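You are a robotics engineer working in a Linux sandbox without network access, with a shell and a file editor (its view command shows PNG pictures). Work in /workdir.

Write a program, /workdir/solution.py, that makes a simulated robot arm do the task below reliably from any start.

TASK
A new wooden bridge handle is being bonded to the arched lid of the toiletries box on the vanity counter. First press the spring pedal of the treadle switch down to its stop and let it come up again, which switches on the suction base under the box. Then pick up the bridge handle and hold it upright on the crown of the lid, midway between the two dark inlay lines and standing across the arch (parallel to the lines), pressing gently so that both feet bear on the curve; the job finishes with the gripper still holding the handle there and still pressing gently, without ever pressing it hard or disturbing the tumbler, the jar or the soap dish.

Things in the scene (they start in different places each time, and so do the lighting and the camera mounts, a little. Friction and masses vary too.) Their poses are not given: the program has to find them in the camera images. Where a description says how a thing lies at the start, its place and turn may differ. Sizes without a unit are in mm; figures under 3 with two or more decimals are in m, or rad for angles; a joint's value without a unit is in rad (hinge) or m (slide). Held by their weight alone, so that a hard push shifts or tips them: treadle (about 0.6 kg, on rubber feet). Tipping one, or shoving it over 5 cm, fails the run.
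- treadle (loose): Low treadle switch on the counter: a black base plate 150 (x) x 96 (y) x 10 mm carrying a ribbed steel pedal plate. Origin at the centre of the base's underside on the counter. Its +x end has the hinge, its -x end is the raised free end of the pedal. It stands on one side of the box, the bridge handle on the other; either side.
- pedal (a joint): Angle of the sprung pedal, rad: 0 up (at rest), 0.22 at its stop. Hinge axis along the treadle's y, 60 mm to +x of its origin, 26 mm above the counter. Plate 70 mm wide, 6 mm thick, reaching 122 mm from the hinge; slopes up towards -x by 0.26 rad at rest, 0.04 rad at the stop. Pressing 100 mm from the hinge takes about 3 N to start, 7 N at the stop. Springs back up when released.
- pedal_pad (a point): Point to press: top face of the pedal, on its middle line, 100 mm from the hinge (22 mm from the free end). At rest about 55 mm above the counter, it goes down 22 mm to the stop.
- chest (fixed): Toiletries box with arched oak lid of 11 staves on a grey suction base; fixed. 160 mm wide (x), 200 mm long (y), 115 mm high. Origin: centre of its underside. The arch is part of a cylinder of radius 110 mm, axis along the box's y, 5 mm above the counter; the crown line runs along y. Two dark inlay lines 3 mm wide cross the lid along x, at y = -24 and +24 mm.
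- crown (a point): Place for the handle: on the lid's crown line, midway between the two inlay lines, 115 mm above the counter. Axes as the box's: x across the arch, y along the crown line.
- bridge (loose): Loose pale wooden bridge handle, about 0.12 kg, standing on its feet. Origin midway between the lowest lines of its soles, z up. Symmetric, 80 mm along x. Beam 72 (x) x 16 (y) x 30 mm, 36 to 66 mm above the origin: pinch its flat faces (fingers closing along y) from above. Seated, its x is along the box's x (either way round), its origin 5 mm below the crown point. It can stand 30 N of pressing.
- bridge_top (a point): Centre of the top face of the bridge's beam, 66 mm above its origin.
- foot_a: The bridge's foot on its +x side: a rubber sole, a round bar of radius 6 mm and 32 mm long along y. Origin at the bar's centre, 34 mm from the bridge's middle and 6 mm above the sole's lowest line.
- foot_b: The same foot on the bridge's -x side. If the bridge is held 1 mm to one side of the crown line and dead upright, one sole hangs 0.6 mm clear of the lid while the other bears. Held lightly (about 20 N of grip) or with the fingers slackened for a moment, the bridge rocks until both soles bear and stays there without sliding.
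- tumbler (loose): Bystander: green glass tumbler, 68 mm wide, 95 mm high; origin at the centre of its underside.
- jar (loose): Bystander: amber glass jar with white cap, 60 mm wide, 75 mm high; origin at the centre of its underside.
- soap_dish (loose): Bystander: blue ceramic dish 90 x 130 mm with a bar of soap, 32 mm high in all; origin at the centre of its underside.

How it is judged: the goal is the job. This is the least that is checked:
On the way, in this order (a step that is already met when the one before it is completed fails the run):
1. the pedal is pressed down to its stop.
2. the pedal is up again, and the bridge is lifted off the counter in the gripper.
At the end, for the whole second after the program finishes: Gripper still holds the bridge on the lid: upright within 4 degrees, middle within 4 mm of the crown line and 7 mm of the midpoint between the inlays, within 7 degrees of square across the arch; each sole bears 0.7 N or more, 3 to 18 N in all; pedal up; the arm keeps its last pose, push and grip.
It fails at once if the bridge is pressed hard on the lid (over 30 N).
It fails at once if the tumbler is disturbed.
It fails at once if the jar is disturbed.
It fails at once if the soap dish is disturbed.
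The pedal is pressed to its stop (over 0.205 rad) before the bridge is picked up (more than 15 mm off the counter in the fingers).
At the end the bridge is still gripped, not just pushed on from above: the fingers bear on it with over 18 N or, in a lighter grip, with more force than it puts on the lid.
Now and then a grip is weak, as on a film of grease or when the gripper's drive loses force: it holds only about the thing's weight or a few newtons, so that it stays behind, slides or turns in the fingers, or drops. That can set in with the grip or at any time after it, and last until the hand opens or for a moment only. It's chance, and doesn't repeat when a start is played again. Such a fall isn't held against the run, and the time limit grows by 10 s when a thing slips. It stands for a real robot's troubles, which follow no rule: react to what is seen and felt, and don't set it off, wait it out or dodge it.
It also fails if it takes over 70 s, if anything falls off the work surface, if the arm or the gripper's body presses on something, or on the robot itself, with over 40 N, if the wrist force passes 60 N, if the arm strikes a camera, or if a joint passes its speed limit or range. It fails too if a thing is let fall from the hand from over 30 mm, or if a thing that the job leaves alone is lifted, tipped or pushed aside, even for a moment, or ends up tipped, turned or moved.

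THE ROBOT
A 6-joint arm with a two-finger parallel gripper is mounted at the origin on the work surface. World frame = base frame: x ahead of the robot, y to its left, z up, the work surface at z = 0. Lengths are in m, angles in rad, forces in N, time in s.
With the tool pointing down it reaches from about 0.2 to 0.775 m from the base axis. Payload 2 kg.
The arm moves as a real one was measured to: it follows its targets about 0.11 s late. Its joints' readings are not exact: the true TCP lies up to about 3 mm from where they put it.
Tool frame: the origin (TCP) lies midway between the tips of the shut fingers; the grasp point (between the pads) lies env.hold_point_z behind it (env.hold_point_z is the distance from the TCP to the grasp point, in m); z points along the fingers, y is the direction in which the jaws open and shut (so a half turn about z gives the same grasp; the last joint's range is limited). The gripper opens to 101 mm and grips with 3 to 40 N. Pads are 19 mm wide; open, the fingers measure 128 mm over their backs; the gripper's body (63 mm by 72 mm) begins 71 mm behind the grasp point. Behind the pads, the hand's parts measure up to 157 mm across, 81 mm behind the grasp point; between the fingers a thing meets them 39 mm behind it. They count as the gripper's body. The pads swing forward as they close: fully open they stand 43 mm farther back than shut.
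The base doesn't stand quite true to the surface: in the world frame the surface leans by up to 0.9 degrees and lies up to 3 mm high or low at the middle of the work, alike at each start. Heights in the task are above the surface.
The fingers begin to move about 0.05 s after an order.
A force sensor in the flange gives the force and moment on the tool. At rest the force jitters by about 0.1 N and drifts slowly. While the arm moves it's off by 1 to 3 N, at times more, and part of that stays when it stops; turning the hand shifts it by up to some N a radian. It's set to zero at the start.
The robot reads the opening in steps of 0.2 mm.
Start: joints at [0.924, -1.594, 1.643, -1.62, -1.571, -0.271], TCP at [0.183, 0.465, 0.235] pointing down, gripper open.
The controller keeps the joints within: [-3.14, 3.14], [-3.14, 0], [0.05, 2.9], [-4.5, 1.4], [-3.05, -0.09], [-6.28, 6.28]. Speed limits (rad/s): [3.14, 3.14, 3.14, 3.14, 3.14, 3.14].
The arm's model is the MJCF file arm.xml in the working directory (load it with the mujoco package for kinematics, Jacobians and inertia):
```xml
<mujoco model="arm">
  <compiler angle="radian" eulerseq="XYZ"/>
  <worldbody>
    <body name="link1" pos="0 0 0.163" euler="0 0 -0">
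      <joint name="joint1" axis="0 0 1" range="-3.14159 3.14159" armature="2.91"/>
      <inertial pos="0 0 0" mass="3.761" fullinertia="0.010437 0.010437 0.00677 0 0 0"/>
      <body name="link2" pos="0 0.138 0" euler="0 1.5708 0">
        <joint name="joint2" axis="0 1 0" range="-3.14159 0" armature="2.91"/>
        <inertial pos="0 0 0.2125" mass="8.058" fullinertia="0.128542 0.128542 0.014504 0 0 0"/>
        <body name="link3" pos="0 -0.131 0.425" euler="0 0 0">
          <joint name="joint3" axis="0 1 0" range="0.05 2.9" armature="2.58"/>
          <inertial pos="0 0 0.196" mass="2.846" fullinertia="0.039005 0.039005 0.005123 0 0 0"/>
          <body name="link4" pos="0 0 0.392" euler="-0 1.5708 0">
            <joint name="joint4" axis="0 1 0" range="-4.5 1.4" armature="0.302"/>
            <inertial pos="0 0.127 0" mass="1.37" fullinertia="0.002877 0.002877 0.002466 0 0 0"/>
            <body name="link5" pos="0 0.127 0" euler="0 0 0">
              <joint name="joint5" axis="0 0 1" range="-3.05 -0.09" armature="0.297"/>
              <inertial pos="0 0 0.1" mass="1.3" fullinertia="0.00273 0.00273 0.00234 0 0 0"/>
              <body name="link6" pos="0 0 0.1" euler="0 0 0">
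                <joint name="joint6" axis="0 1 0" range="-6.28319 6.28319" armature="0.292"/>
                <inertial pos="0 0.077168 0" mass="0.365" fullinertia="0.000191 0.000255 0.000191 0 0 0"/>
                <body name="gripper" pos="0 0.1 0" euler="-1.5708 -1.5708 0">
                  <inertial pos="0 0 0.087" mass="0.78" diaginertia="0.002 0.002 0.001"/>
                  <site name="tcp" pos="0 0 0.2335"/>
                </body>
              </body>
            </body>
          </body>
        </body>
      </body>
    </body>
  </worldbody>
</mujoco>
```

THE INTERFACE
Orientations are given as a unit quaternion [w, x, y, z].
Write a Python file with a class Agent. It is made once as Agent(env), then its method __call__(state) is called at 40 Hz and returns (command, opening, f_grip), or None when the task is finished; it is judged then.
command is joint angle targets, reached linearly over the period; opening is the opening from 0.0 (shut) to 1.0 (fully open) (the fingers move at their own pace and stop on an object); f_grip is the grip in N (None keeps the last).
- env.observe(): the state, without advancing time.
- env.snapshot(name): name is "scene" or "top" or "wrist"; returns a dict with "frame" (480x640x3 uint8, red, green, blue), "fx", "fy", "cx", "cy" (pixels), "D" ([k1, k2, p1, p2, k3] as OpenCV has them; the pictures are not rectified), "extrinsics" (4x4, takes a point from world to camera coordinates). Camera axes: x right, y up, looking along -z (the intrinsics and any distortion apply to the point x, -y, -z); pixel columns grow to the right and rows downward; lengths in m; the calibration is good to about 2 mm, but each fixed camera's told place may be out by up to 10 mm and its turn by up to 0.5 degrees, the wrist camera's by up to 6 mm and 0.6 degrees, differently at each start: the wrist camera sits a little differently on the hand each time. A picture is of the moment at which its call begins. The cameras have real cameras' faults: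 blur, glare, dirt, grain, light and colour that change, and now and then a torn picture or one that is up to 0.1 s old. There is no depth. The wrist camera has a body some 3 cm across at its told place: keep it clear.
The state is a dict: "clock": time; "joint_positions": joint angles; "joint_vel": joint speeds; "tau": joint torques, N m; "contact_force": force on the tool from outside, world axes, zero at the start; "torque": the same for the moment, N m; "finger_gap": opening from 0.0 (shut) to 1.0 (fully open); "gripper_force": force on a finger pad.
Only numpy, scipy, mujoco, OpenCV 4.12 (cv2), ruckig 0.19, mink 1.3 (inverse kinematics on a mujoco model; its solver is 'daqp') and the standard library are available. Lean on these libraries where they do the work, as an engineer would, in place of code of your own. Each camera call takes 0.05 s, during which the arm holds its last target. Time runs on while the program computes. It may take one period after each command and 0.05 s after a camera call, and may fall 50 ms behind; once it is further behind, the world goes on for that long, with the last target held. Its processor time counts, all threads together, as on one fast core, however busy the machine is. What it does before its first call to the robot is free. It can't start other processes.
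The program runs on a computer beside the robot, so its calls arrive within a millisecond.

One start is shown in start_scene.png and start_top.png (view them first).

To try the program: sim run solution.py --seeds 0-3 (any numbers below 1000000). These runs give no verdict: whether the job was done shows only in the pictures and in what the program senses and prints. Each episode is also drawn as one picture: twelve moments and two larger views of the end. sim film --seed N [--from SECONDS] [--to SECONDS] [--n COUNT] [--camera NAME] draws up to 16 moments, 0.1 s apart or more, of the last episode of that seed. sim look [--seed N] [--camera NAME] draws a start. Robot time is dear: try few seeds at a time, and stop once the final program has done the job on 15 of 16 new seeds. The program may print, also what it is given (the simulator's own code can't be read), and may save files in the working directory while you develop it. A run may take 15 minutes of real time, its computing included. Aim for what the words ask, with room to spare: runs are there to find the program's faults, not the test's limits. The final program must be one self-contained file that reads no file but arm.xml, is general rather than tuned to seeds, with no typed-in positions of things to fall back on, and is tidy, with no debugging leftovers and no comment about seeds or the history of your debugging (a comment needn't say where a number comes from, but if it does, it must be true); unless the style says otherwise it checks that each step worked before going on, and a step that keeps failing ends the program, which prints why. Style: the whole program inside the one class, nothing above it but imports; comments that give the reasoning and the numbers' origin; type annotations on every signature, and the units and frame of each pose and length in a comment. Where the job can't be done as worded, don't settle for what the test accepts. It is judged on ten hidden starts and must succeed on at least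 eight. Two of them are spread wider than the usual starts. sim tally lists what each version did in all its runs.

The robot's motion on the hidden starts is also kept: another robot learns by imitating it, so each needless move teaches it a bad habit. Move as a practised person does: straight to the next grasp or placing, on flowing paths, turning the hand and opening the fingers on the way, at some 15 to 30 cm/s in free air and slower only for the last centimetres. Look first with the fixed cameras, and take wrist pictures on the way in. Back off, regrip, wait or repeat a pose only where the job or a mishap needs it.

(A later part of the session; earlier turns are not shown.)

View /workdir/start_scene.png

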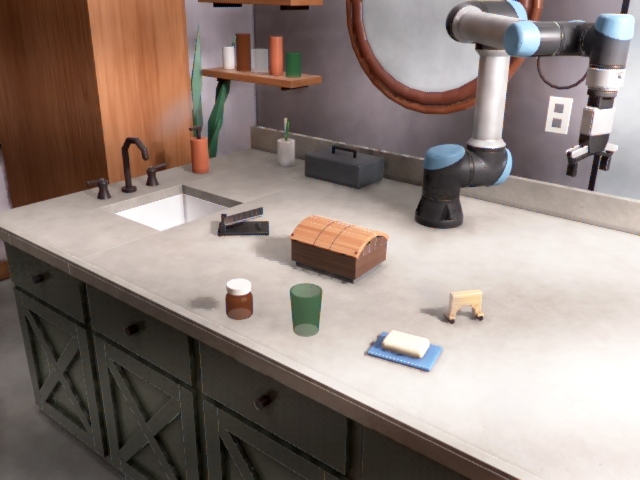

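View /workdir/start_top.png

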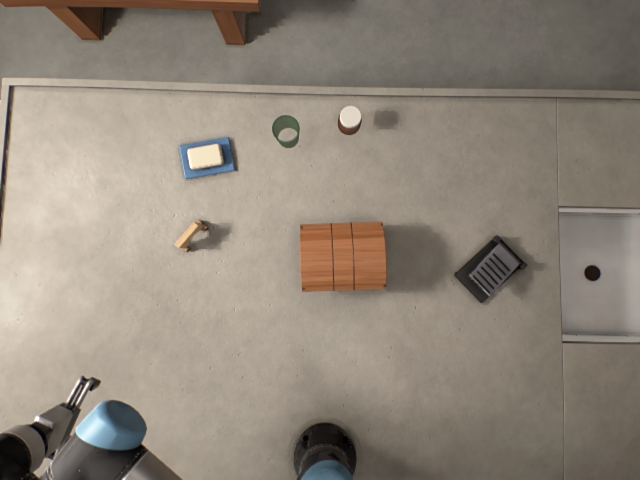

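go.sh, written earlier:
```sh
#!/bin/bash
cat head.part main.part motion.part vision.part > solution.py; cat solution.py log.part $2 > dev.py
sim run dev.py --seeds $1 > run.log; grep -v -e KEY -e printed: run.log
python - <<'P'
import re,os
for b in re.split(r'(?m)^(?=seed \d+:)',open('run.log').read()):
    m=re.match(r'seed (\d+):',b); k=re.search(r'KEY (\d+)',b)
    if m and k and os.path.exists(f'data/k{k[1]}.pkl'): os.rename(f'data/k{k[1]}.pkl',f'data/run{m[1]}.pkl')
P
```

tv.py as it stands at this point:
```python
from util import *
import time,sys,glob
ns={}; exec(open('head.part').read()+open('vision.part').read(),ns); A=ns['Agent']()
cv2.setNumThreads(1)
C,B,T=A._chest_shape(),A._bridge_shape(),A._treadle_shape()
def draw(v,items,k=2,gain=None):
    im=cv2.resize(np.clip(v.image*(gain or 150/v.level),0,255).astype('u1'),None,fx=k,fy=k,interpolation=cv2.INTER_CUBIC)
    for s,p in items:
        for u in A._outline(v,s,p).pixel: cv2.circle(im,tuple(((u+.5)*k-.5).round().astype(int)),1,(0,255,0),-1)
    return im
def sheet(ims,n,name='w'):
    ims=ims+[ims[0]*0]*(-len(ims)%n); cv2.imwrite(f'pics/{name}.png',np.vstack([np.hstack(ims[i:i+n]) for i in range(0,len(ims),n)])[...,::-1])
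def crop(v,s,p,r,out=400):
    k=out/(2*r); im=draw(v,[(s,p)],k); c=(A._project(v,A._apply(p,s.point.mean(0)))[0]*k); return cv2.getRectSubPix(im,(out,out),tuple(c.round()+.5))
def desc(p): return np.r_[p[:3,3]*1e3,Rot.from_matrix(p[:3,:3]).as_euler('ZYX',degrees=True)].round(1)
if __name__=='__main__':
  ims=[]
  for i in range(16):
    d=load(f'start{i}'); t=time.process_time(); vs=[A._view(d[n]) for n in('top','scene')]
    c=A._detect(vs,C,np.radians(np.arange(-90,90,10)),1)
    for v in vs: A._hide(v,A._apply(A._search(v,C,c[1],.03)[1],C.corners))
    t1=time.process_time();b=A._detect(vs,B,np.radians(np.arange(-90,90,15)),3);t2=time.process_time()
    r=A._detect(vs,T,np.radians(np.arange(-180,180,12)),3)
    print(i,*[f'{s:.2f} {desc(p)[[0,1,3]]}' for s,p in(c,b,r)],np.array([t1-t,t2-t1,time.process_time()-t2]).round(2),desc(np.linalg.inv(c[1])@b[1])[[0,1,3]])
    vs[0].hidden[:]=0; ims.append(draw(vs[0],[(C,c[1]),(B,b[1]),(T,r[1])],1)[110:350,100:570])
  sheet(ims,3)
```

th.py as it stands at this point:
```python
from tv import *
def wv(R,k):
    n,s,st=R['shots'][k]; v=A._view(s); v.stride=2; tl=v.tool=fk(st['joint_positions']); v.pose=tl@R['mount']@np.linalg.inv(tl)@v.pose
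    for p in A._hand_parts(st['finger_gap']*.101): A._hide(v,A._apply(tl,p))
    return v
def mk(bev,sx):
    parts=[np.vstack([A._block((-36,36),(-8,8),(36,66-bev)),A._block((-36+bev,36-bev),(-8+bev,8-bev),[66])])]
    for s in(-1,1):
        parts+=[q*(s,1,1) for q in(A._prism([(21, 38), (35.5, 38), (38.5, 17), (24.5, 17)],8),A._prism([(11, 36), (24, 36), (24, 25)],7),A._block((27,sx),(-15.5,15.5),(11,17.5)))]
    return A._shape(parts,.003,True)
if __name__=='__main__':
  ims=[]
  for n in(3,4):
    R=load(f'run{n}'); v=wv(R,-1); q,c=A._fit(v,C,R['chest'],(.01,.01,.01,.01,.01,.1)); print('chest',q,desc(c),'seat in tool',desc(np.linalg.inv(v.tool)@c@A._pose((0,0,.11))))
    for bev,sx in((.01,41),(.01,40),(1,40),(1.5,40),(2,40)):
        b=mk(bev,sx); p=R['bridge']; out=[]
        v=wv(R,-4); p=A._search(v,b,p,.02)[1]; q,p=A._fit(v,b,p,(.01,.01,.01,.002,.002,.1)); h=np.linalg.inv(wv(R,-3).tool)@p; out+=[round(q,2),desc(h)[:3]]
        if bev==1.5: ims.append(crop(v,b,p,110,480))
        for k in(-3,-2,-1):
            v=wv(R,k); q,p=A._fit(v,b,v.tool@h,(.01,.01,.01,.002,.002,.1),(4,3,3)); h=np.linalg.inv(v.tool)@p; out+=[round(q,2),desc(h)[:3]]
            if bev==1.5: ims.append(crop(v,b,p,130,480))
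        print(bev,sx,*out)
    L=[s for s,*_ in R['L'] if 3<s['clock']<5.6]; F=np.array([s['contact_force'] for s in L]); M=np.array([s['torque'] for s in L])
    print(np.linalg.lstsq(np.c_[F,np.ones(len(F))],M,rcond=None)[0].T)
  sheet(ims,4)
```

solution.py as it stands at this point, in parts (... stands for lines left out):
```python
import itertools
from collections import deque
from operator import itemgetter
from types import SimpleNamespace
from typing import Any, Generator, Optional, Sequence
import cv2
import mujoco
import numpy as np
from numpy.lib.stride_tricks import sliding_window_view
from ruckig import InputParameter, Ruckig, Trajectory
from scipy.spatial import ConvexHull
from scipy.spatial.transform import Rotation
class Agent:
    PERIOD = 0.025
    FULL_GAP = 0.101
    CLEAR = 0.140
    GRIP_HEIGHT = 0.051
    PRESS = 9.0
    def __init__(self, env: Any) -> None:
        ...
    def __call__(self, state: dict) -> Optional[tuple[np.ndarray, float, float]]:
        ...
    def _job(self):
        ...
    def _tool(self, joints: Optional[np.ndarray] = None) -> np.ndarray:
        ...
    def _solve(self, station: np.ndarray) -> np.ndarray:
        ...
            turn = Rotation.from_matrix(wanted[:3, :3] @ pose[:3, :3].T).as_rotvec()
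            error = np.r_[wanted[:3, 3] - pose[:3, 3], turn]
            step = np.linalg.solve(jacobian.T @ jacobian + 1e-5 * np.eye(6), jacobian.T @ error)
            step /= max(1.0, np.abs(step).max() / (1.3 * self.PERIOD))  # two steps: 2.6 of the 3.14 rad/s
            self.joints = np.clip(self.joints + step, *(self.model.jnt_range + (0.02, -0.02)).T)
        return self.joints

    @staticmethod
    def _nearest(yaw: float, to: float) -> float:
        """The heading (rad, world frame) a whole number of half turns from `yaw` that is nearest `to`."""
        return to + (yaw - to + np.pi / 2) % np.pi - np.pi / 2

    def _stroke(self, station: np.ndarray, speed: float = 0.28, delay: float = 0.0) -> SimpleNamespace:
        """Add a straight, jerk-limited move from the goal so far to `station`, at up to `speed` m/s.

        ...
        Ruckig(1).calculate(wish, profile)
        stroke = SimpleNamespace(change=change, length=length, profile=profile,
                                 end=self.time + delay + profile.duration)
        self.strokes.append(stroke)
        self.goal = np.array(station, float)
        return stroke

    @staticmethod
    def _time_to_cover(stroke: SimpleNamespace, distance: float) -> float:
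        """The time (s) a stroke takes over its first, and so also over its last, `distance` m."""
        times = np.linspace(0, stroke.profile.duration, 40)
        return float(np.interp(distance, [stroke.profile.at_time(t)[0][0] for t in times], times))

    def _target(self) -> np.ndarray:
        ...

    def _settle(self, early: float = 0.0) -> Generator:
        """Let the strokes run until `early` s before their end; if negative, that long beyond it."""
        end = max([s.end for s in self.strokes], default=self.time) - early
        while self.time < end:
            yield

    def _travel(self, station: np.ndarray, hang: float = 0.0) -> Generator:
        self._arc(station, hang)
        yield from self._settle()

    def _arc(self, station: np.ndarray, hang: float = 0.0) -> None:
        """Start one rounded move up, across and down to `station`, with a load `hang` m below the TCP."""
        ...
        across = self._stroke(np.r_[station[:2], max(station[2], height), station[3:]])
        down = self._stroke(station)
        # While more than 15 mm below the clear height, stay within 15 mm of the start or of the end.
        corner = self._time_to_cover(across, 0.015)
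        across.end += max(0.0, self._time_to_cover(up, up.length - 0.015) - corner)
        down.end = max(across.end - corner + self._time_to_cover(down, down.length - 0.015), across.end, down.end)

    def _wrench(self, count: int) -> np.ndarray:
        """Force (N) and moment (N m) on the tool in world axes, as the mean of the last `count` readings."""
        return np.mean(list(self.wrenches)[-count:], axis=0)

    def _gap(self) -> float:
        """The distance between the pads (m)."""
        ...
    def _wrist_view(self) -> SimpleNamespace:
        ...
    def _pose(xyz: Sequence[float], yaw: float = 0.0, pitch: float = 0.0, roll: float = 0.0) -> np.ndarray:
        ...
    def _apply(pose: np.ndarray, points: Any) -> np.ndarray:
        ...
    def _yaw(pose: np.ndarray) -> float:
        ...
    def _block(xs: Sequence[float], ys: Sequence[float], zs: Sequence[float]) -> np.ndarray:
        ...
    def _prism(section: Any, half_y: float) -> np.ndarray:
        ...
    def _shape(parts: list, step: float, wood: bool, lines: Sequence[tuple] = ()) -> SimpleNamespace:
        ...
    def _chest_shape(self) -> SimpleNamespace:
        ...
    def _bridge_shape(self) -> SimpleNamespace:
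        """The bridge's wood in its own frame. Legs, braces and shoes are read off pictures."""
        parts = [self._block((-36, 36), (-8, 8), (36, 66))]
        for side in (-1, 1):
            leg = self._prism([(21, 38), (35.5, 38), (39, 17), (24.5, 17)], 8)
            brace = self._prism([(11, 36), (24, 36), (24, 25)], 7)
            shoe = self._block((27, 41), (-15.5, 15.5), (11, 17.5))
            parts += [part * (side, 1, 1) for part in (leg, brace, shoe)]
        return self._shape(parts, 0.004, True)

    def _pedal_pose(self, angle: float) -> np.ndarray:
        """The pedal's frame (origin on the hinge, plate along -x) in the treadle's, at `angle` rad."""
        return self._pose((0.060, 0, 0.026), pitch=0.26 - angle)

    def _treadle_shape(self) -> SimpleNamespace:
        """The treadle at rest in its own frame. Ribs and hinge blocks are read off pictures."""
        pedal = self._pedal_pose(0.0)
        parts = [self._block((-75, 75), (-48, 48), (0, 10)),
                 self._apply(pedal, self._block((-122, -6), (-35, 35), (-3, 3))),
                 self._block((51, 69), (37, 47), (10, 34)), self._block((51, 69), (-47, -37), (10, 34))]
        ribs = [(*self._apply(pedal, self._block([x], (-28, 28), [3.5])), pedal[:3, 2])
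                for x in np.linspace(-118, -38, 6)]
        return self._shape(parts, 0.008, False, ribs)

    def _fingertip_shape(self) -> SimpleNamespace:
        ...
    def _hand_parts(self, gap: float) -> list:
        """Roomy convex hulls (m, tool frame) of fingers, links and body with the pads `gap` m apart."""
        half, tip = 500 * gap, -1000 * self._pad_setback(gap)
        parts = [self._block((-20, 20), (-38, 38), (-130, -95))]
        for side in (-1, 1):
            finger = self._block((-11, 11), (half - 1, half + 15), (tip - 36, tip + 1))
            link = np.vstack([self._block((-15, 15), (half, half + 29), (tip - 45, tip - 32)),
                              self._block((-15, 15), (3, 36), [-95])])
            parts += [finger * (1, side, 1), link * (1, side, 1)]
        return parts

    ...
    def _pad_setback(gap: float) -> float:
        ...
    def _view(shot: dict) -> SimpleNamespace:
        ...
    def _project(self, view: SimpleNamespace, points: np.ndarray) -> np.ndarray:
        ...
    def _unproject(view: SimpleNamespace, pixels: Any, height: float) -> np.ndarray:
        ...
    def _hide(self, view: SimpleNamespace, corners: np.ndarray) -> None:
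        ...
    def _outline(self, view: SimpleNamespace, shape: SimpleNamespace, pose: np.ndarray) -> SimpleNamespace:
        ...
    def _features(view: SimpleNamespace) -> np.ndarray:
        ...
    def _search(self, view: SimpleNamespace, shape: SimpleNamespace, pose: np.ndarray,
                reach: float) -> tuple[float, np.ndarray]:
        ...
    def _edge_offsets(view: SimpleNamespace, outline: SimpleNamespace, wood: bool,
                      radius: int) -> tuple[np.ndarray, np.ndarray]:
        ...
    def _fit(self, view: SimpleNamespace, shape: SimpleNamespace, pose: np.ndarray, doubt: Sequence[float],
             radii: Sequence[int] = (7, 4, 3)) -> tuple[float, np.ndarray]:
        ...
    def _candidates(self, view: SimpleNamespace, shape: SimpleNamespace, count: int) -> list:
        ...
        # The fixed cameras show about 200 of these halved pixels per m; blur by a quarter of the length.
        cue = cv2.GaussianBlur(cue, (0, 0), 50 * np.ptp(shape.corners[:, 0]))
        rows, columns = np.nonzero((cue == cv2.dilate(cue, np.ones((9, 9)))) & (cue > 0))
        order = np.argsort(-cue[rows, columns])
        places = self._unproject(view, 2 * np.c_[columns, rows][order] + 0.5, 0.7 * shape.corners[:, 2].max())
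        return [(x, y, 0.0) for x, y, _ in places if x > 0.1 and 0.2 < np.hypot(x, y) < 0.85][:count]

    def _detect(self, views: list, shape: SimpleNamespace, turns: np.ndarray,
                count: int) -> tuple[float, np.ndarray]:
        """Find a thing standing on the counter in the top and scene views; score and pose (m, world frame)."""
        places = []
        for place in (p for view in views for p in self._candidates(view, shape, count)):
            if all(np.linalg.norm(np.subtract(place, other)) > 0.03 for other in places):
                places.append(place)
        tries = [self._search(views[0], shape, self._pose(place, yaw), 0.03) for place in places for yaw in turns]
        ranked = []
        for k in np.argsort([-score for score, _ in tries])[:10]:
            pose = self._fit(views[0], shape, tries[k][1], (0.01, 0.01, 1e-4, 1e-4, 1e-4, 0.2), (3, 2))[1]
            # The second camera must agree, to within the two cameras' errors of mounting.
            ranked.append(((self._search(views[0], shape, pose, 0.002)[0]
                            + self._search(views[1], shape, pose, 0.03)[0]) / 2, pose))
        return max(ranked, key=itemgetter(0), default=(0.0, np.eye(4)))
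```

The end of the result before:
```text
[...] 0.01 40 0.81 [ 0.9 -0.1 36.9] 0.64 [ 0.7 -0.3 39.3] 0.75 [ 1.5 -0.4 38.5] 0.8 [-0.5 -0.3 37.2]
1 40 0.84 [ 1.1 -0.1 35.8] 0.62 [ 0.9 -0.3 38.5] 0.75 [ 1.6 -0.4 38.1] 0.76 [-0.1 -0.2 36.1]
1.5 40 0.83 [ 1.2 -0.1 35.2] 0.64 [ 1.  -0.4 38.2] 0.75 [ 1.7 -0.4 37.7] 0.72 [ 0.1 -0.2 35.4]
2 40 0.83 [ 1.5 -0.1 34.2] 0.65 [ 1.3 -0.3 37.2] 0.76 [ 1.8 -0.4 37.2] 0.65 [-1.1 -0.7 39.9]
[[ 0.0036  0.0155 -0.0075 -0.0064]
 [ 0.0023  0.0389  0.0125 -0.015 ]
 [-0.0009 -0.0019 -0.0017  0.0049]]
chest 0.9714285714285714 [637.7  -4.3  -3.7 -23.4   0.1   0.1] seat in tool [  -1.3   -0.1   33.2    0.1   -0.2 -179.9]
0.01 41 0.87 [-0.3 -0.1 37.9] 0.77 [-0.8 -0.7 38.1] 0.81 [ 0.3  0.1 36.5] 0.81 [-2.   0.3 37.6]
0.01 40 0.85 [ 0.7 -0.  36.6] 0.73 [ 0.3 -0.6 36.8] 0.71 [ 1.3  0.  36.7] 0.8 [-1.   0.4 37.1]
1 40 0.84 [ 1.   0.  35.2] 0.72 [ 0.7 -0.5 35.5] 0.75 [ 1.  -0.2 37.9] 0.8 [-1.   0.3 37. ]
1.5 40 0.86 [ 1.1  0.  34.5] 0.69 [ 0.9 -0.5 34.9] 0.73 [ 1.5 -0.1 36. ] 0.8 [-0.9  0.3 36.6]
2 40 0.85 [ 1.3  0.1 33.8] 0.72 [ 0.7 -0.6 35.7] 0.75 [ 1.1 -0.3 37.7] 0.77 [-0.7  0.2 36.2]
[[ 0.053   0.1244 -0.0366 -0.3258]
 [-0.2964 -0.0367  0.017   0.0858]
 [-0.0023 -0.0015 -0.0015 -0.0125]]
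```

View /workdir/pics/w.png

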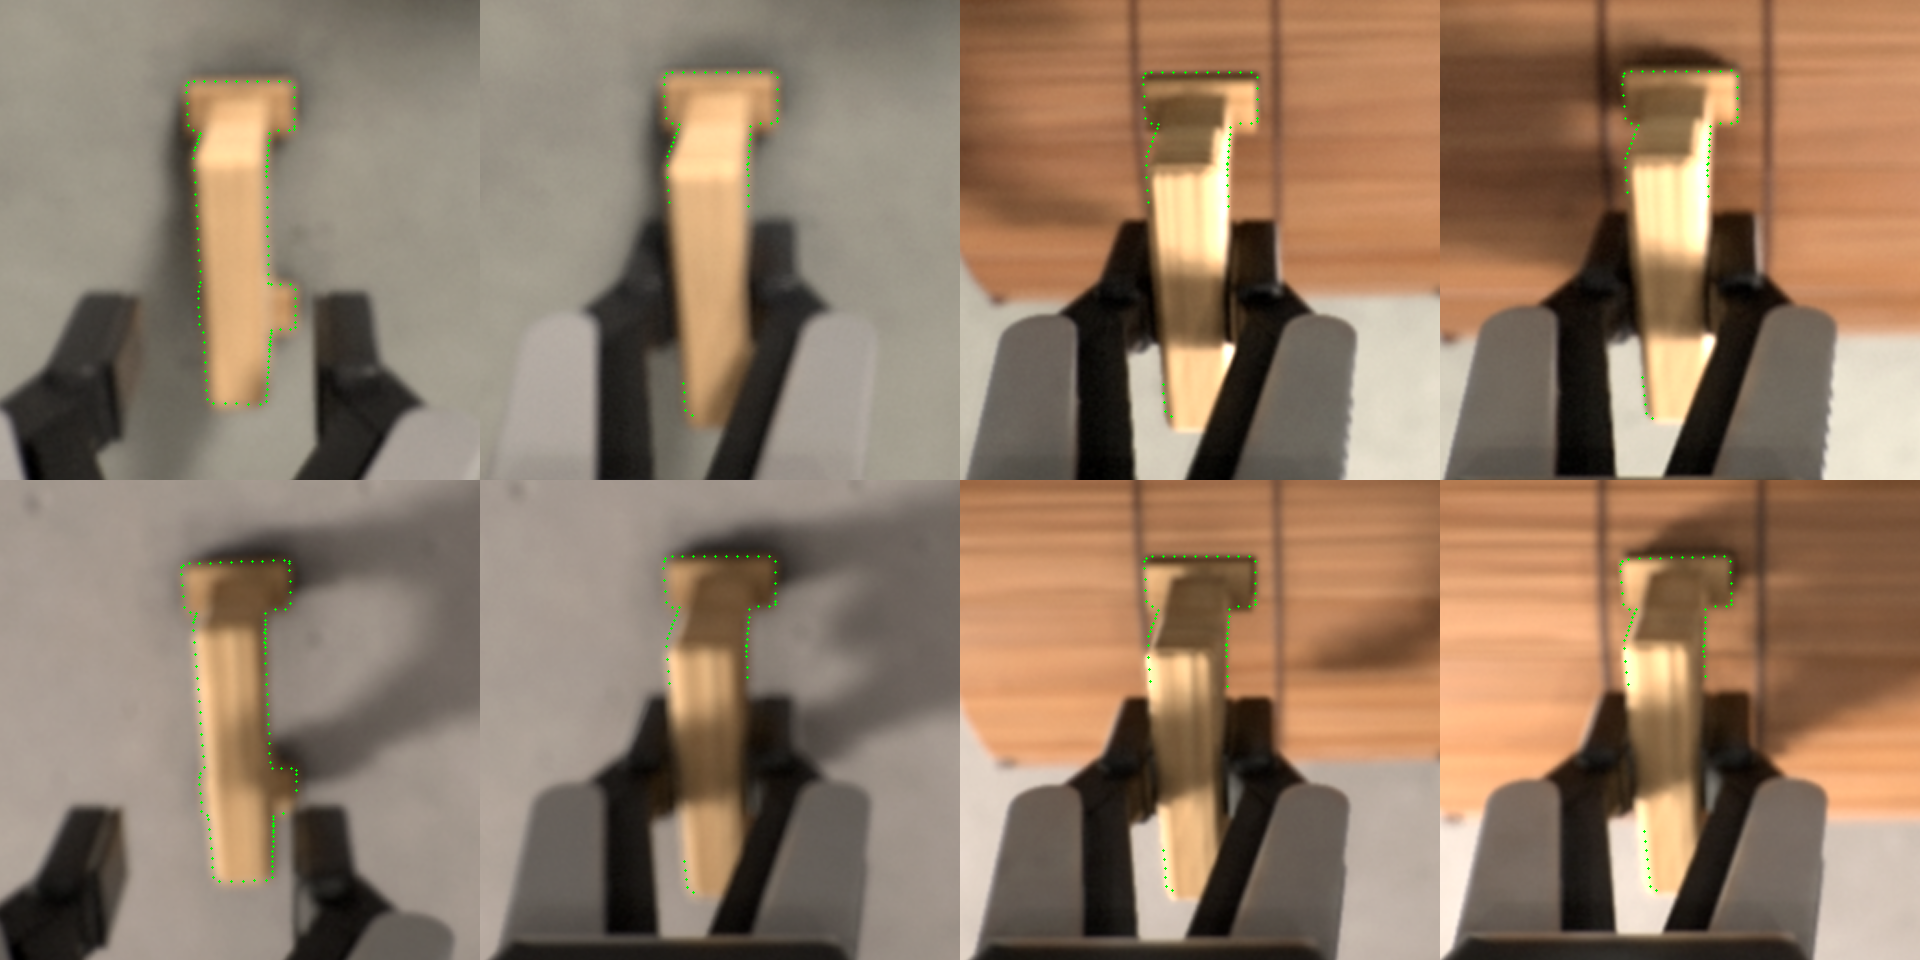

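```bash
cd /workdir; python - <<'E'
s=open('vision.part').read()
s=s.replace("parts = [self._block((-36, 36), (-8, 8), (36, 66))]","parts = [np.vstack([self._block((-36, 36), (-8, 8), (36, 64)), self._block((-34, 34), (-6, 6), [66])])]")
s=s.replace("Legs, braces and shoes","Bevel, legs, braces and shoes").replace("(39, 17)","(38.5, 17)").replace("(27, 41)","(27, 40)").replace("parts, 0.004, True","parts, 0.003, True")
old=s[s.index("            link = np.vstack"):s.index("        return parts\n")]
s=s.replace(old,'''            link = np.vstack([self._block((-8, 8), [half + 3], (tip - 45, tip - 32)),
                              self._block((-15, 15), (half + 12, half + 29), (tip - 45, tip - 32)),
                              self._block((-8, 8), [5], [-95]), self._block((-15, 15), (14, 36), [-95])])
            parts += [finger * (1, side, 1), link * (1, side, 1)]
''')
open('vision.part','w').write(s)
s=open('motion.part').read()
s=s.replace(s[s.index("    def _travel("):s.index("    def _arc(")],"")
s=s.replace('''    def _wrench(''','''    def _sink(self, slow_at: float, speed: float, creep: float) -> float:
        """Lower the goal for one period, at up to `speed` m/s; below world z = `slow_at` m, at `creep` m/s.

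        Returns the step (m). Braking at a mild 0.25 m/s^2 lets the lagging arm slow down in time too.
        """
        braking = np.sqrt(creep ** 2 + 2 * 0.25 * max(0.0, self.goal[2] - slow_at))
        self.sinking = min(self.sinking + 0.4 * self.PERIOD, speed, braking)
        self.goal[2] -= self.sinking * self.PERIOD
        return self.sinking * self.PERIOD

    def _brake(self) -> Generator:
        """Give up the strokes under way and come smoothly to rest in 0.3 s."""
        step = self._target() - self.previous
        self.goal, self.strokes = self._target(), []
        for share in np.linspace(1, 0, 12):
            self.goal += share * step
            yield

    def _wrench(''')
open('motion.part','w').write(s)
E
cat > main.part <<'E'
    """Presses the treadle's pedal, then holds the bridge handle gently on the crown of the box's lid.

    Things are found by fitting their outlines to pictures: roughly with the fixed cameras, then
    finely with the wrist camera on the way in. The pedal's stop and the lid are found by feel.

    Units are m, rad, N and s unless a comment says mm. A pose is a 4x4 matrix, in the world frame
    unless a comment says otherwise. A station is a pose of the TCP as [x, y, z, yaw, pitch] in the
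    world frame; at zero pitch the tool points down. The steps of the job are generators that yield
    once a period, and raise RuntimeError when they have failed for good.
    """

    PERIOD = 0.025  # s: 40 Hz
    LAG = 0.11  # s by which the arm follows its targets
    TRIES = 4  # goes at a step before giving up
    FULL_GAP = 0.101  # m between the open pads
    APPROACH_GAP = 0.038  # m: 11 mm spare each side of the beam, yet slim enough to work beside the box
    CLEAR = 0.142  # m, world z: passes 27 mm over the box, the tallest thing in the work area
    GRASP_HEIGHT = 0.036  # m, TCP above the bridge's origin: the 30 mm pads then cover the beam (36 to 66 mm)
    SEAT_HEIGHT = 0.110  # m, the seated bridge's origin in the box's frame: 5 mm below the crown
    GRIP = 24.0  # N asked for; the pads then measure about the 20 N that let the bridge rock onto both soles
    PRESS = 10.0  # N on the lid: the middle of the 3 to 18 N wanted
    STOP_FORCE = 12.0  # N: the pedal's 7 N, the moving sensor's 3 N of error, and 2 N to spare

    def __init__(self, env: Any) -> None:
        cv2.setNumThreads(1)  # all threads' time counts, so more of them gain nothing
        self.env = env
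        self.model = mujoco.MjModel.from_xml_path("arm.xml")
        self.data = mujoco.MjData(self.model)
        self.chest_shape, self.bridge_shape = self._chest_shape(), self._bridge_shape()
        self.treadle_shape, self.pressed_shape = self._treadle_shape(0.0), self._treadle_shape(0.22)
        self.fingertip_shape = self._fingertip_shape()
        self.chest, self.bridge, self.treadle = np.eye(4), np.eye(4), np.eye(4)  # m, world frame, once seen
        self.held = np.eye(4)  # m: the gripped bridge's pose in the tool frame
        self.mount = np.eye(4)  # m, tool frame: takes the wrist camera's told pose to its true one
        self.state = env.observe()
        self.joints = np.array(self.state["joint_positions"])  # rad: the last command
        self.goal = np.r_[self._tool()[:3, 3], self._yaw(self._tool()), 0.0]  # station after all strokes
        self.previous = self.goal.copy()  # the station commanded one period before the latest
        self.strokes: list[SimpleNamespace] = []
        self.time = 0.0  # s of commanded motion; it stands still during pictures, so targets never jump
        self.sinking = 0.0  # m/s, downward, while feeling for a contact
        self.opening = self.FULL_GAP  # m
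        self.grip = self.GRIP  # N
        self.wrenches: deque = deque(maxlen=40)
        self.job = self._job()

    def __call__(self, state: dict) -> Optional[tuple[np.ndarray, float, float]]:
        self.state = state
        self.wrenches.append(np.r_[state["contact_force"], state["torque"]])
        latest = self._target()
        try:
            next(self.job)
        except StopIteration:
            return None
        except RuntimeError as reason:
            print(f"Stopped: {reason}.")
            return None
        self.previous = latest
        self.time += self.PERIOD
        self.strokes = [stroke for stroke in self.strokes if stroke.end > self.time]
        return self._solve(self._target()), self.opening / self.FULL_GAP, self.grip

    def _job(self) -> Generator:
        """The whole job."""
        self._survey()
        self._calibrate_wrist()
        yield from self._press_pedal()
        for _ in range(self.TRIES):
            if (yield from self._grasp()) and (yield from self._carry()) and (yield from self._seat()):
                print("Done: the bridge is held on the crown, pressing gently.")
                return
            print("The bridge is not in the hand: looking for it.")
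            yield from self._recover()
        raise RuntimeError("the bridge keeps getting away from the fingers")

    # ------------------------------------------------------------------ looking

    def _fixed_views(self) -> list:
        """Pictures from the top and the scene camera."""
        return [self._view(self.env.snapshot(name)) for name in ("top", "scene")]

    def _hide_chest(self, views: list) -> None:
        """Mask the box where each view shows it, so that its wood is not taken for the bridge."""
        for view in views:
            pose = self._search(view, self.chest_shape, self.chest, 0.03)[1]
            self._hide(view, self._apply(pose, self.chest_shape.corners))

    def _survey(self) -> None:
        """Find box, bridge and treadle (m, world frame) to some 15 mm with the fixed cameras."""
        for _ in range(self.TRIES):
            views = self._fixed_views()
            box, self.chest = self._detect(views, self.chest_shape, self._stances(180, 10), 1)
            self._hide_chest(views)
            bridge, self.bridge = self._detect(views, self.bridge_shape, self._stances(180, 15), 3)
            treadle, self.treadle = self._detect(views, self.treadle_shape, self._stances(360, 12), 3)
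            either_side = (self.bridge[1, 3] - self.chest[1, 3]) * (self.treadle[1, 3] - self.chest[1, 3]) < 0
            # True matches score about 0.5 to 0.8. The wrist camera confirms each before it is touched.
            if min(box, bridge, treadle) > 0.35 and either_side:
                return
        raise RuntimeError(f"the fixed cameras do not show box, bridge and treadle "
                           f"(scores {box:.2f}, {bridge:.2f}, {treadle:.2f})")

    def _calibrate_wrist(self) -> None:
        """Learn how the wrist camera sits on the hand from where it sees the open fingertips."""
        for _ in range(self.TRIES):
            view = self._wrist_view()
            view.hidden[:] = 0
            rough = self._search(view, self.fingertip_shape, view.tool, 0.012)[1]
            quality, seen = self._fit(view, self.fingertip_shape, rough, (0.006, 0.006, 0.006, 0.003, 0.003, 0.006))
            if quality > 0.6:
                self.mount = np.linalg.inv(seen) @ view.tool
                return
        raise RuntimeError("the wrist camera does not show the fingertips")

    def _close_look(self, shape: SimpleNamespace, guess: np.ndarray, reach: float,
                    turns: Sequence[float] = (0.0,)) -> tuple[Optional[np.ndarray], SimpleNamespace]:
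        """Measure with the wrist camera a thing up to `reach` m and `turns` rad from `guess`.

        Returns its pose (m, world frame), or None if it is not there, and the picture.
        """
        for _ in range(self.TRIES):  # only a torn or glaring picture is taken again
            view = self._wrist_view()
            score, pose = max((self._search(view, shape, self._turned(guess, turn), reach) for turn in turns),
                              key=itemgetter(0))
            quality, pose = self._fit(view, shape, pose, (0.01, 0.01, 0.008, 0.005, 0.005, 0.2))
            if score > 0.45 and quality > 0.5:
                return pose, view
        return None, view

    def _look_at_grip(self, view: SimpleNamespace) -> None:
        """Update the bridge's pose in the hand (m, tool frame) if the picture shows that it has slipped.

        Between the flat pads it can only slide and turn in their plane.
        """
        pads = self._pose((0, 0, -self.env.hold_point_z))
        shape, believed = self.bridge_shape, view.tool @ self.held
        doubt = (0.002, 0.001, 0.006, 0.002, 0.03, 0.01)
        quality, pose = self._fit(view, shape, believed, doubt, (4, 3))
        if quality < 0.6 or np.linalg.norm(pose[:3, 3] - believed[:3, 3]) > 0.003:
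            tries = [view.tool @ pads @ self._pose((0, 0, slide), pitch=turn) @ np.linalg.inv(pads) @ self.held
                     for slide in np.arange(-0.006, 0.025, 0.003) for turn in np.linspace(-0.4, 0.4, 9)]
            scores = [self._search(view, shape, guess, 0.001)[0] for guess in tries]
            fits = [self._fit(view, shape, tries[k], doubt, (4, 3)) for k in np.argsort(scores)[-3:]]
            quality, pose = max([(quality + 0.05, pose), *fits], key=itemgetter(0))
        # Wood against wood is measured to about 2 mm, less well than the bridge was before the grasp.
        if quality > 0.55 and np.linalg.norm(pose[:3, 3] - believed[:3, 3]) > 0.003:
            print("The bridge has shifted in the fingers: allowing for it.")
            self.held = np.linalg.inv(view.tool) @ pose

    def _check_pedal_up(self) -> None:
        """Stop if the fixed cameras clearly show the pedal down rather than up."""
        for _ in range(self.TRIES):
            views = self._fixed_views()
            up, down = (sum(self._search(view, shape, self.treadle, 0.03)[0] for view in views) / 2
                        for shape in (self.treadle_shape, self.pressed_shape))
            if down < max(up + 0.05, 0.5):
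                return
        raise RuntimeError("the pedal has not come up again")

    # ------------------------------------------------------------------ the steps of the job

    def _grasp_yaw(self) -> float:
        """Of the two headings (rad, world frame) that pinch the bridge, the one with less turning in all."""
        first = self._nearest(self._yaw(self.bridge), self.goal[3])
        options = np.array([first, first - np.copysign(np.pi, first - self.goal[3])])
        # The base's own swing turns the hand too; of equal turns, prefer the one that goes with it.
        swing = np.arctan2(self.bridge[1, 3], self.bridge[0, 3]) - np.arctan2(self.goal[1], self.goal[0])
        return float(options[np.abs(options - self.goal[3] - swing / 2).argmin()])

    def _press_pedal(self) -> Generator:
        """Push the pedal to its stop with the shut fingertips. The next move lets it up again."""
        self.opening = 0.0
        # Any heading will do, so the hand makes half its turn towards the bridge's on the way here.
        yaw = (self.goal[3] + self._grasp_yaw()) / 2
        # m, treadle frame. The tips' edge, some 12 mm from the TCP, meets the sloping plate first:
        # at the pad, 100 mm from the hinge. The look is taken from 30 mm above it.
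        above = (-0.026, 0, 0.085)
        for _ in range(self.TRIES):
            self._arc(np.r_[self._apply(self.treadle, above), yaw, 0])
            yield from self._settle()
            pose, _ = self._close_look(self.treadle_shape, self.treadle, 0.035, (-0.1, 0, 0.1))
            if pose is None:
                self._survey()
                continue
            self.treadle = pose
            self._stroke(np.r_[self._apply(pose, above)[:2], self.goal[2:]])
            free, stop, self.sinking = self._wrench(4)[2], pose[2, 3] + 0.033, 0.0  # N; m, world z; m/s
            slow_at, force = stop + 0.003, 0.0
            while force < self.STOP_FORCE and self.goal[2] > stop - 0.010:
                step = self._sink(slow_at, 0.06, 0.008)
                rise = self.goal[2] - pose[2, 3] - 0.026  # m above the hinge
                if rise < 0.030:  # keep to the pad's arc about the hinge, so as not to drag the treadle
                    self.goal[:2] -= pose[:2, 0] * step * rise / 0.100
                yield
                force = self._wrench(1)[2] - free
                if self._wrench(2)[2] - free > 2.5:  # the spring is felt: at most 22 mm to go, whatever was seen
                    slow_at = max(slow_at, min(self._tool()[2, 3] - 0.019, stop + 0.012))
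            if force >= self.STOP_FORCE and self._tool()[2, 3] < stop + 0.012:
                self._stroke(self.goal + (0, 0, 0.001, 0, 0))  # takes back what the arm still lags by
                yield from self._settle(self.LAG)
                return
        self._stroke(self.goal + (0, 0, 0.04, 0, 0))
        yield from self._settle()
        raise RuntimeError("the pedal could not be found and pressed to its stop")

    def _close_fingers(self, width: float) -> Generator:
        """Grip; returns whether the fingers came to bear on something `width` m thick."""
        self.opening, steady = 0.0, 0
        for _ in range(60):
            before = self._gap()
            yield
            steady = steady + 1 if abs(self._gap() - before) < 0.0003 and self.state["gripper_force"] > 1 else 0
            if steady >= 4:
                break
        return abs(self._gap() - width) < 0.004

    def _open_fingers(self, gap: float) -> Generator:
        """Open to `gap` m."""
        self.opening = gap
        for _ in range(40):
            yield
            if self._gap() > gap - 0.005:
                break

    def _holding(self) -> bool:
        """Whether the 16 mm beam still keeps the pads apart."""
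        return self._gap() > 0.011

    def _grasp(self) -> Generator:
        """Go to the standing bridge and pinch its beam; returns whether that worked."""
        # m, bridge frame: the opened tips stay 20 mm above the beam until it has been seen closely.
        above = np.r_[self._apply(self.bridge, (0, 0, 0.082)), self._grasp_yaw(), 0]
        self._arc(above)
        clear_of_pedal = self._tool()[2, 3] + 0.035  # m, world z
        while self.strokes:
            if self._tool()[2, 3] > clear_of_pedal:
                self.opening = self.APPROACH_GAP
            yield
        pose, _ = self._close_look(self.bridge_shape, self.bridge, 0.03, np.linspace(-0.24, 0.24, 5))
        if pose is None:
            return False
        self.bridge, self.grip = pose, self.GRIP
        station = np.r_[self._apply(pose, (0, 0, self.GRASP_HEIGHT)), self._nearest(self._yaw(pose), above[3]), 0]
        align = self._stroke(np.r_[station[:2], above[2], station[3:]])
        # The tips reach the beam 0.3 s into the descent; by then the hand is over it.
        self._stroke(station, 0.1, max(0.0, align.profile.duration - 0.4))
        yield from self._settle(0.05)  # the fingers take that long to start
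        if not (yield from self._close_fingers(0.016)):
            return False
        # The pads have centred and squared the beam; its place along them is as it was seen.
        x, _, z = self._apply(np.linalg.inv(self._tool()), pose[:3, 3])
        self.held = self._pose((x, 0, z), roll=np.pi)
        self._check_pedal_up()
        return True

    def _seat_station(self, lift: float) -> np.ndarray:
        """The station that holds the bridge upright and square, `lift` m above its seat on the lid."""
        bridge = self._pose(self._apply(self.chest, (0, 0, self.SEAT_HEIGHT)) + (0, 0, lift),
                            self._nearest(self._yaw(self.chest), self.goal[3]))
        tool = bridge @ np.linalg.inv(self.held)
        return np.r_[tool[:3, 3], self._nearest(self._yaw(tool), self.goal[3]), -np.arcsin(tool[2, 0])]

    def _carry(self) -> Generator:
        """Carry the bridge to above the crown; returns whether it is still in the hand."""
        self._arc(self._seat_station(self.CLEAR - self.SEAT_HEIGHT), self.held[2, 3])
        while self.strokes:
            yield
            if not self._holding():
                yield from self._brake()
                return False
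        return True

    def _seat(self) -> Generator:
        """Set the bridge on the crown and leave it pressed there; returns False if it is lost."""
        for _ in range(self.TRIES):
            free = yield from self._touch_down()
            for _ in range(self.TRIES):
                if not self._holding():
                    return False
                # A grip that has slid by a third of the pads' length, or turned by 6 degrees, is renewed.
                sound = abs(self.held[2, 3] - self.GRASP_HEIGHT) < 0.010 and abs(self.goal[4]) < 0.1
                if sound and (yield from self._bear_down(free)):
                    break
                print("The grip is poor: taking hold afresh while the bridge stands on the lid.")
                yield from self._regrip()
            else:
                raise RuntimeError("the grip keeps giving way under the push")
            if self._seated():
                return True
            print("The bridge sits off its place: setting it down again.")
            self._stroke(self.goal + (0, 0, 0.012, 0, 0))
            yield from self._settle()
        raise RuntimeError("the bridge would not sit square on the crown")

    def _look_at_lid(self, reach: float) -> None:
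        """Measure the box, up to `reach` m from where it was thought to be, and the bridge in the hand."""
        pose, view = self._close_look(self.chest_shape, self.chest, reach)
        if pose is None:
            raise RuntimeError("the wrist camera does not show the lid")
        self.chest = pose
        if self._holding():
            self._look_at_grip(view)

    def _touch_down(self) -> Generator:
        """Lower the bridge until the lid is felt; returns the sensor's reading (N, N m) just before."""
        self._look_at_lid(0.03)
        self._stroke(self._seat_station(0.006), 0.1)
        yield from self._settle()
        # Seen from nearly the final pose, the errors of camera and arm drop out.
        self._look_at_lid(0.012)
        seat = self._seat_station(0.0)
        self._stroke(np.r_[seat[:2], self.goal[2], seat[3:]])
        readings, self.sinking = list(self.wrenches)[-3:], 0.0
        # The contact is some 12 N/mm stiff, so at 6 mm/s the arm's lag adds 8 N after the touch.
        while self._holding() and self.goal[2] > seat[2] - 0.006:
            self._sink(seat[2] + 0.003, 0.02, 0.006)
            yield
            if self._wrench(1)[2] - np.median(readings, axis=0)[2] > 2.5:
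                break
            readings.append(self._wrench(1))
        return np.median(readings[:20], axis=0)

    def _bear_down(self, free: np.ndarray) -> Generator:
        """Build up the gentle push over the reading `free` (N, N m); returns whether the grip bears it."""
        lowest, steady = self.goal[2] - 0.004, 0  # m, world z: a firm grip needs about 1 mm
        for _ in range(160):
            load = self._wrench(2) - free
            # At 12 N/mm this gain settles in 0.2 s, slowly enough for the arm's lag.
            self.goal[2] -= 0.0005 * (self.PRESS - load[2]) * self.PERIOD
            # Give way sideways, so that the bridge is free to rock onto both soles. The moment shows
            # a side force far better than the drifting force reading does.
            self.goal[:2] += np.clip(0.002 * np.array([-load[4], load[3]]), -0.003, 0.003) * self.PERIOD
            yield
            if self.goal[2] < lowest or not self._holding():
                return False
            steady = steady + 1 if abs(load[2] - self.PRESS) < 1.0 and np.hypot(load[3], load[4]) < 0.1 else 0
            if steady >= 8:
                break
        for _ in range(8):  # the push must now last with the arm still, as it has to after the end
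            yield
        self.free = free
        return abs(self._wrench(4)[2] - free[2] - self.PRESS) < 2.5

    def _regrip(self) -> Generator:
        """Let go of the bridge, which stands on the lid by itself, and pinch its beam again."""
        place = self._apply(np.linalg.inv(self.chest) @ self._tool(), self.held[:3, 3])  # m, box frame
        origin = self._apply(self.chest, (place[0], place[1], self.SEAT_HEIGHT))  # m, world frame
        yield from self._open_fingers(0.030)
        self._stroke(np.r_[origin + (0, 0, self.GRASP_HEIGHT), self.goal[3], 0], 0.1)
        yield from self._settle()
        yield from self._close_fingers(0.016)
        self.held = self._pose((0, 0, self.GRASP_HEIGHT), roll=np.pi)

    def _seated(self) -> bool:
        """Whether a last picture shows the bridge well inside the job's limits of place and turn."""
        self._look_at_lid(0.004)
        pose = np.linalg.inv(self.chest) @ self._tool() @ self.held  # m, box frame
        return bool(abs(pose[0, 3]) < 0.003 and abs(pose[1, 3]) < 0.005
                    and abs(self._nearest(self._yaw(pose), 0.0)) < np.radians(5)
                    and pose[2, 2] > np.cos(np.radians(3)))

    def _recover(self) -> Generator:
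        yield from self._open_fingers(self.APPROACH_GAP)
        self._wrist_view(); self._fixed_views()
        raise RuntimeError("lost")

E
python - <<'E'
s=open('/workdir/vision.part').read()
s=s.replace("def _treadle_shape(self)","def _treadle_shape(self, angle: float)").replace("The treadle at rest in its own frame. Ribs","The treadle in its own frame, pedal at `angle` rad. Ribs")
s=s.replace(s[s.index("    def _pedal_pose"):s.index("    def _treadle_shape")],"").replace("pedal = self._pedal_pose(0.0)","pedal = self._pose((0.060, 0, 0.026), pitch=0.26 - angle)  # m: origin on the hinge, plate along -x")
s=s.replace("turns: np.ndarray,\n                count","stances: list,\n                count")
s=s.replace("self._pose(place, yaw), 0.03) for yaw in turns]","self._pose(place) @ stance, 0.03) for stance in stances]")
s=s.replace('''    @staticmethod
    def _block(''','''    def _turned(self, pose: np.ndarray, turn: float) -> np.ndarray:
        """A pose (m, world frame) turned by `turn` rad about its own z axis."""
        return pose @ self._pose((0, 0, 0), turn)

    def _stances(self, span: int, step: int) -> list:
        """Poses at the origin, turned about z in steps over a span (both in degrees)."""
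        return [self._pose((0, 0, 0), yaw) for yaw in np.radians(np.arange(-span / 2, span / 2, step))]

    @staticmethod
    def _block(''')
open('/workdir/vision.part','w').write(s)
E
cat >> log.part <<'E'
    def _fit(s,v,sh,p,d,*a):
        r=super()._fit(v,sh,p,d,*a)
        if hasattr(v,'tool'):
            n=[k for k,x in vars(s).items() if x is sh][0][:5]; t=np.linalg.inv(v.tool)@r[1]
            s.notes.append(f"{s.state['clock']:.1f} {n} q{r[0]:.2f} {((t if d[0]<.003 else r[1]-p)[:3,3]*1e3).round(1)}"+(f" p{np.degrees(t[2,0]):.1f}" if d[0]<.003 else f" z{r[1][2,3]*1e3:.1f} s{s.sc:.2f}")); s.sc=0
        return r
    notes=[]; sc=0
    def _search(s,v,*a):
        r=super()._search(v,*a)
        if hasattr(v,'tool'): s.sc=max(s.sc,r[0])
        return r
    def _detect(s,*a):
        r=super()._detect(*a); s.notes.append(f'det {r[0]:.2f}'); return r
    def _bear_down(s,free):
        z0=s.goal.copy(); r=yield from super()._bear_down(free)
        R=Rotation.from_euler('z',-s.goal[3]).as_matrix(); w=s._wrench(8)-free; F,M=R@w[:3],R@w[3:]
        p=np.linalg.inv(s.chest)@s._tool()@s.held
        print(f"BEAR {s.state['clock']:.1f}",r,'F',F.round(1),'M',M.round(2),'cop',round(-(M[1]+.355*F[0])/F[2]*1e3,1),'moved',((s.goal-z0)[:3]*1e3).round(1),'pos',(p[:3,3]*1e3).round(1),'grip',round(s.state['gripper_force'],1))
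        return r
    def _job(s):
        s.notes=[]
        try: yield from super()._job()
        finally: print(' | '.join(s.notes))
E
./go.sh 0-3
```

```text
seed 0: ran (14.61 s, 0.51 s of it while the program computed)
  peaks (forces smoothed over 0.04 s; joint_speed as a share of its limit): {'wrist_N': 16.52, 'joint_speed': 0.32}
    BEAR 13.3 True F [-0.5 -0.5  9.9] M [-0.01 -0.04  0.  ] cop 23.7 moved [-0.5  0.1 -0.5] pos [  0.2  -0.  109.8] grip 22.1
    Done: the bridge is held on the crown, pressing gently.
    det 0.66 | det 0.61 | det 0.75 | 0.6 finge q0.99 [1.3 2.1 4.4] z239.4 s0.91 | 2.8 tread q0.82 [ 0.2 -1.  -2.4] z-2.4 s0.73 | 7.8 bridg q0.79 [ 0.1 -1.1 -1.4] z-1.4 s0.75 | 10.8 chest q0.97 [-0.4 -1.  -2.8] z-2.8 s0.77 | 10.8 bridg q0.70 [-0.   0.  36.8] p-0.2 | 11.5 chest q0.94 [0.  1.3 0.1] z-2.7 s0.77 | 11.5 bridg q0.72 [ 0.2  0.2 37.1] p-0.9 | 13.3 chest q0.94 [ 0.4  1.1 -0.1] z-2.8 s0.77 | 13.3 bridg q0.78 [ 0.4  0.2 37. ] p-0.9
seed 1: ran (15.77 s, 0.42 s of it while the program computed)
  peaks (forces smoothed over 0.04 s; joint_speed as a share of its limit): {'wrist_N': 17.15, 'joint_speed': 0.23}
    The bridge has shifted in the fingers: allowing for it.
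    BEAR 14.4 True F [ 0.2  0.4 10. ] M [ 0.05 -0.    0.01] cop -7.7 moved [-0.7  0.1 -0.2] pos [ -0.1   0.1 106.7] grip 22.9
    Done: the bridge is held on the crown, pressing gently.
    det 0.77 | det 0.76 | det 0.75 | 0.5 finge q1.00 [0.7 2.2 3.6] z238.6 s0.91 | 2.4 tread q0.64 [-1.5 -2.  -5.3] z-5.3 s0.66 | 7.6 bridg q0.93 [ 0.1  1.  -2.1] z-2.1 s0.64 | 11.2 chest q0.92 [-1.6  1.2 -4. ] z-4.0 s0.69 | 11.2 bridg q0.73 [-1.6 -0.2 39. ] p-0.1 | 11.2 bridg q0.64 [-0.9  0.  36.9] p-0.2 | 11.2 bridg q0.74 [-1.9 -0.3 40.1] p-0.2 | 11.2 bridg q0.73 [-1.6 -0.2 39. ] p-0.1 | 11.8 chest q0.89 [-1.2 -0.9 -0.1] z-4.1 s0.77 | 11.8 bridg q0.82 [-1.4 -0.3 39.5] p-1.2 | 14.4 chest q0.89 [-1.5 -0.5 -0.1] z-4.2 s0.76 | 14.4 bridg q0.78 [-2.2 -0.4 41.3] p-0.8
seed 2: ran (16.57 s, 0.57 s of it while the program computed)
  peaks (forces smoothed over 0.04 s; joint_speed as a share of its limit): {'wrist_N': 16.12, 'joint_speed': 0.33}
    BEAR 15.2 True F [-0.8  0.7  9.9] M [0.05 0.07 0.01] cop 21.6 moved [-0.6  0.2 -0.8] pos [ -0.    0.1 110.5] grip 22.2
    Done: the bridge is held on the crown, pressing gently.
    det 0.70 | det 0.76 | det 0.73 | 0.7 finge q0.99 [0.7 0.6 1.4] z236.4 s0.92 | 2.8 tread q0.70 [ 0.2 -2.3 -5.9] z-5.9 s0.68 | 8.4 bridg q0.68 [ 1.5 -0.2  0.5] z0.5 s0.76 | 12.4 chest q0.87 [-0.9  0.8 -3.8] z-3.8 s0.66 | 12.4 bridg q0.69 [-1.3  0.2 36.5] p-0.5 | 13.1 chest q0.95 [-0.6  0.2  0.1] z-3.7 s0.74 | 13.1 bridg q0.64 [-1.   0.1 36.3] p-0.7 | 15.2 chest q0.89 [-0.3  0.2  0.1] z-3.5 s0.74 | 15.2 bridg q0.62 [-0.6  0.2 36.3] p-0.8
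seed 3: ran (14.81 s, 0.48 s of it while the program computed)
  peaks (forces smoothed over 0.04 s; joint_speed as a share of its limit): {'wrist_N': 19.33, 'joint_speed': 0.29}
    BEAR 13.5 True F [ 0.6  0.1 10. ] M [ 0.05  0.   -0.  ] cop -22.2 moved [-0.6  0.2 -0.1] pos [  0.    0.1 109.2] grip 22.3
    Done: the bridge is held on the crown, pressing gently.
    det 0.79 | det 0.78 | det 0.48 | 0.6 finge q0.99 [1.3 2.8 4.4] z239.4 s0.89 | 2.2 tread q0.64 [-0.6  2.5 -8.4] z-8.4 s0.61 | 7.3 bridg q0.85 [-0.1 -0.5 -1.6] z-1.6 s0.81 | 10.7 chest q0.99 [-0.4  0.6 -3.3] z-3.3 s0.79 | 10.7 bridg q0.70 [-0.3  0.1 36.1] p-0.9 | 11.3 chest q0.96 [-0.4 -0.3  0. ] z-3.3 s0.76 | 11.3 bridg q0.72 [-0.2  0.  36.1] p-1.0 | 13.5 chest q0.98 [-0.1 -1.2 -0.1] z-3.4 s0.76 | 13.5 bridg q0.72 [-0.6 -0.1 36.3] p-1.0
seed 0 drawn, picture: /workdir/pics/film_23_0.png
seed 1 drawn, picture: /workdir/pics/film_23_1.png
seed 2 drawn, picture: /workdir/pics/film_23_2.png
seed 3 drawn, picture: /workdir/pics/film_23_3.png
4 run
```

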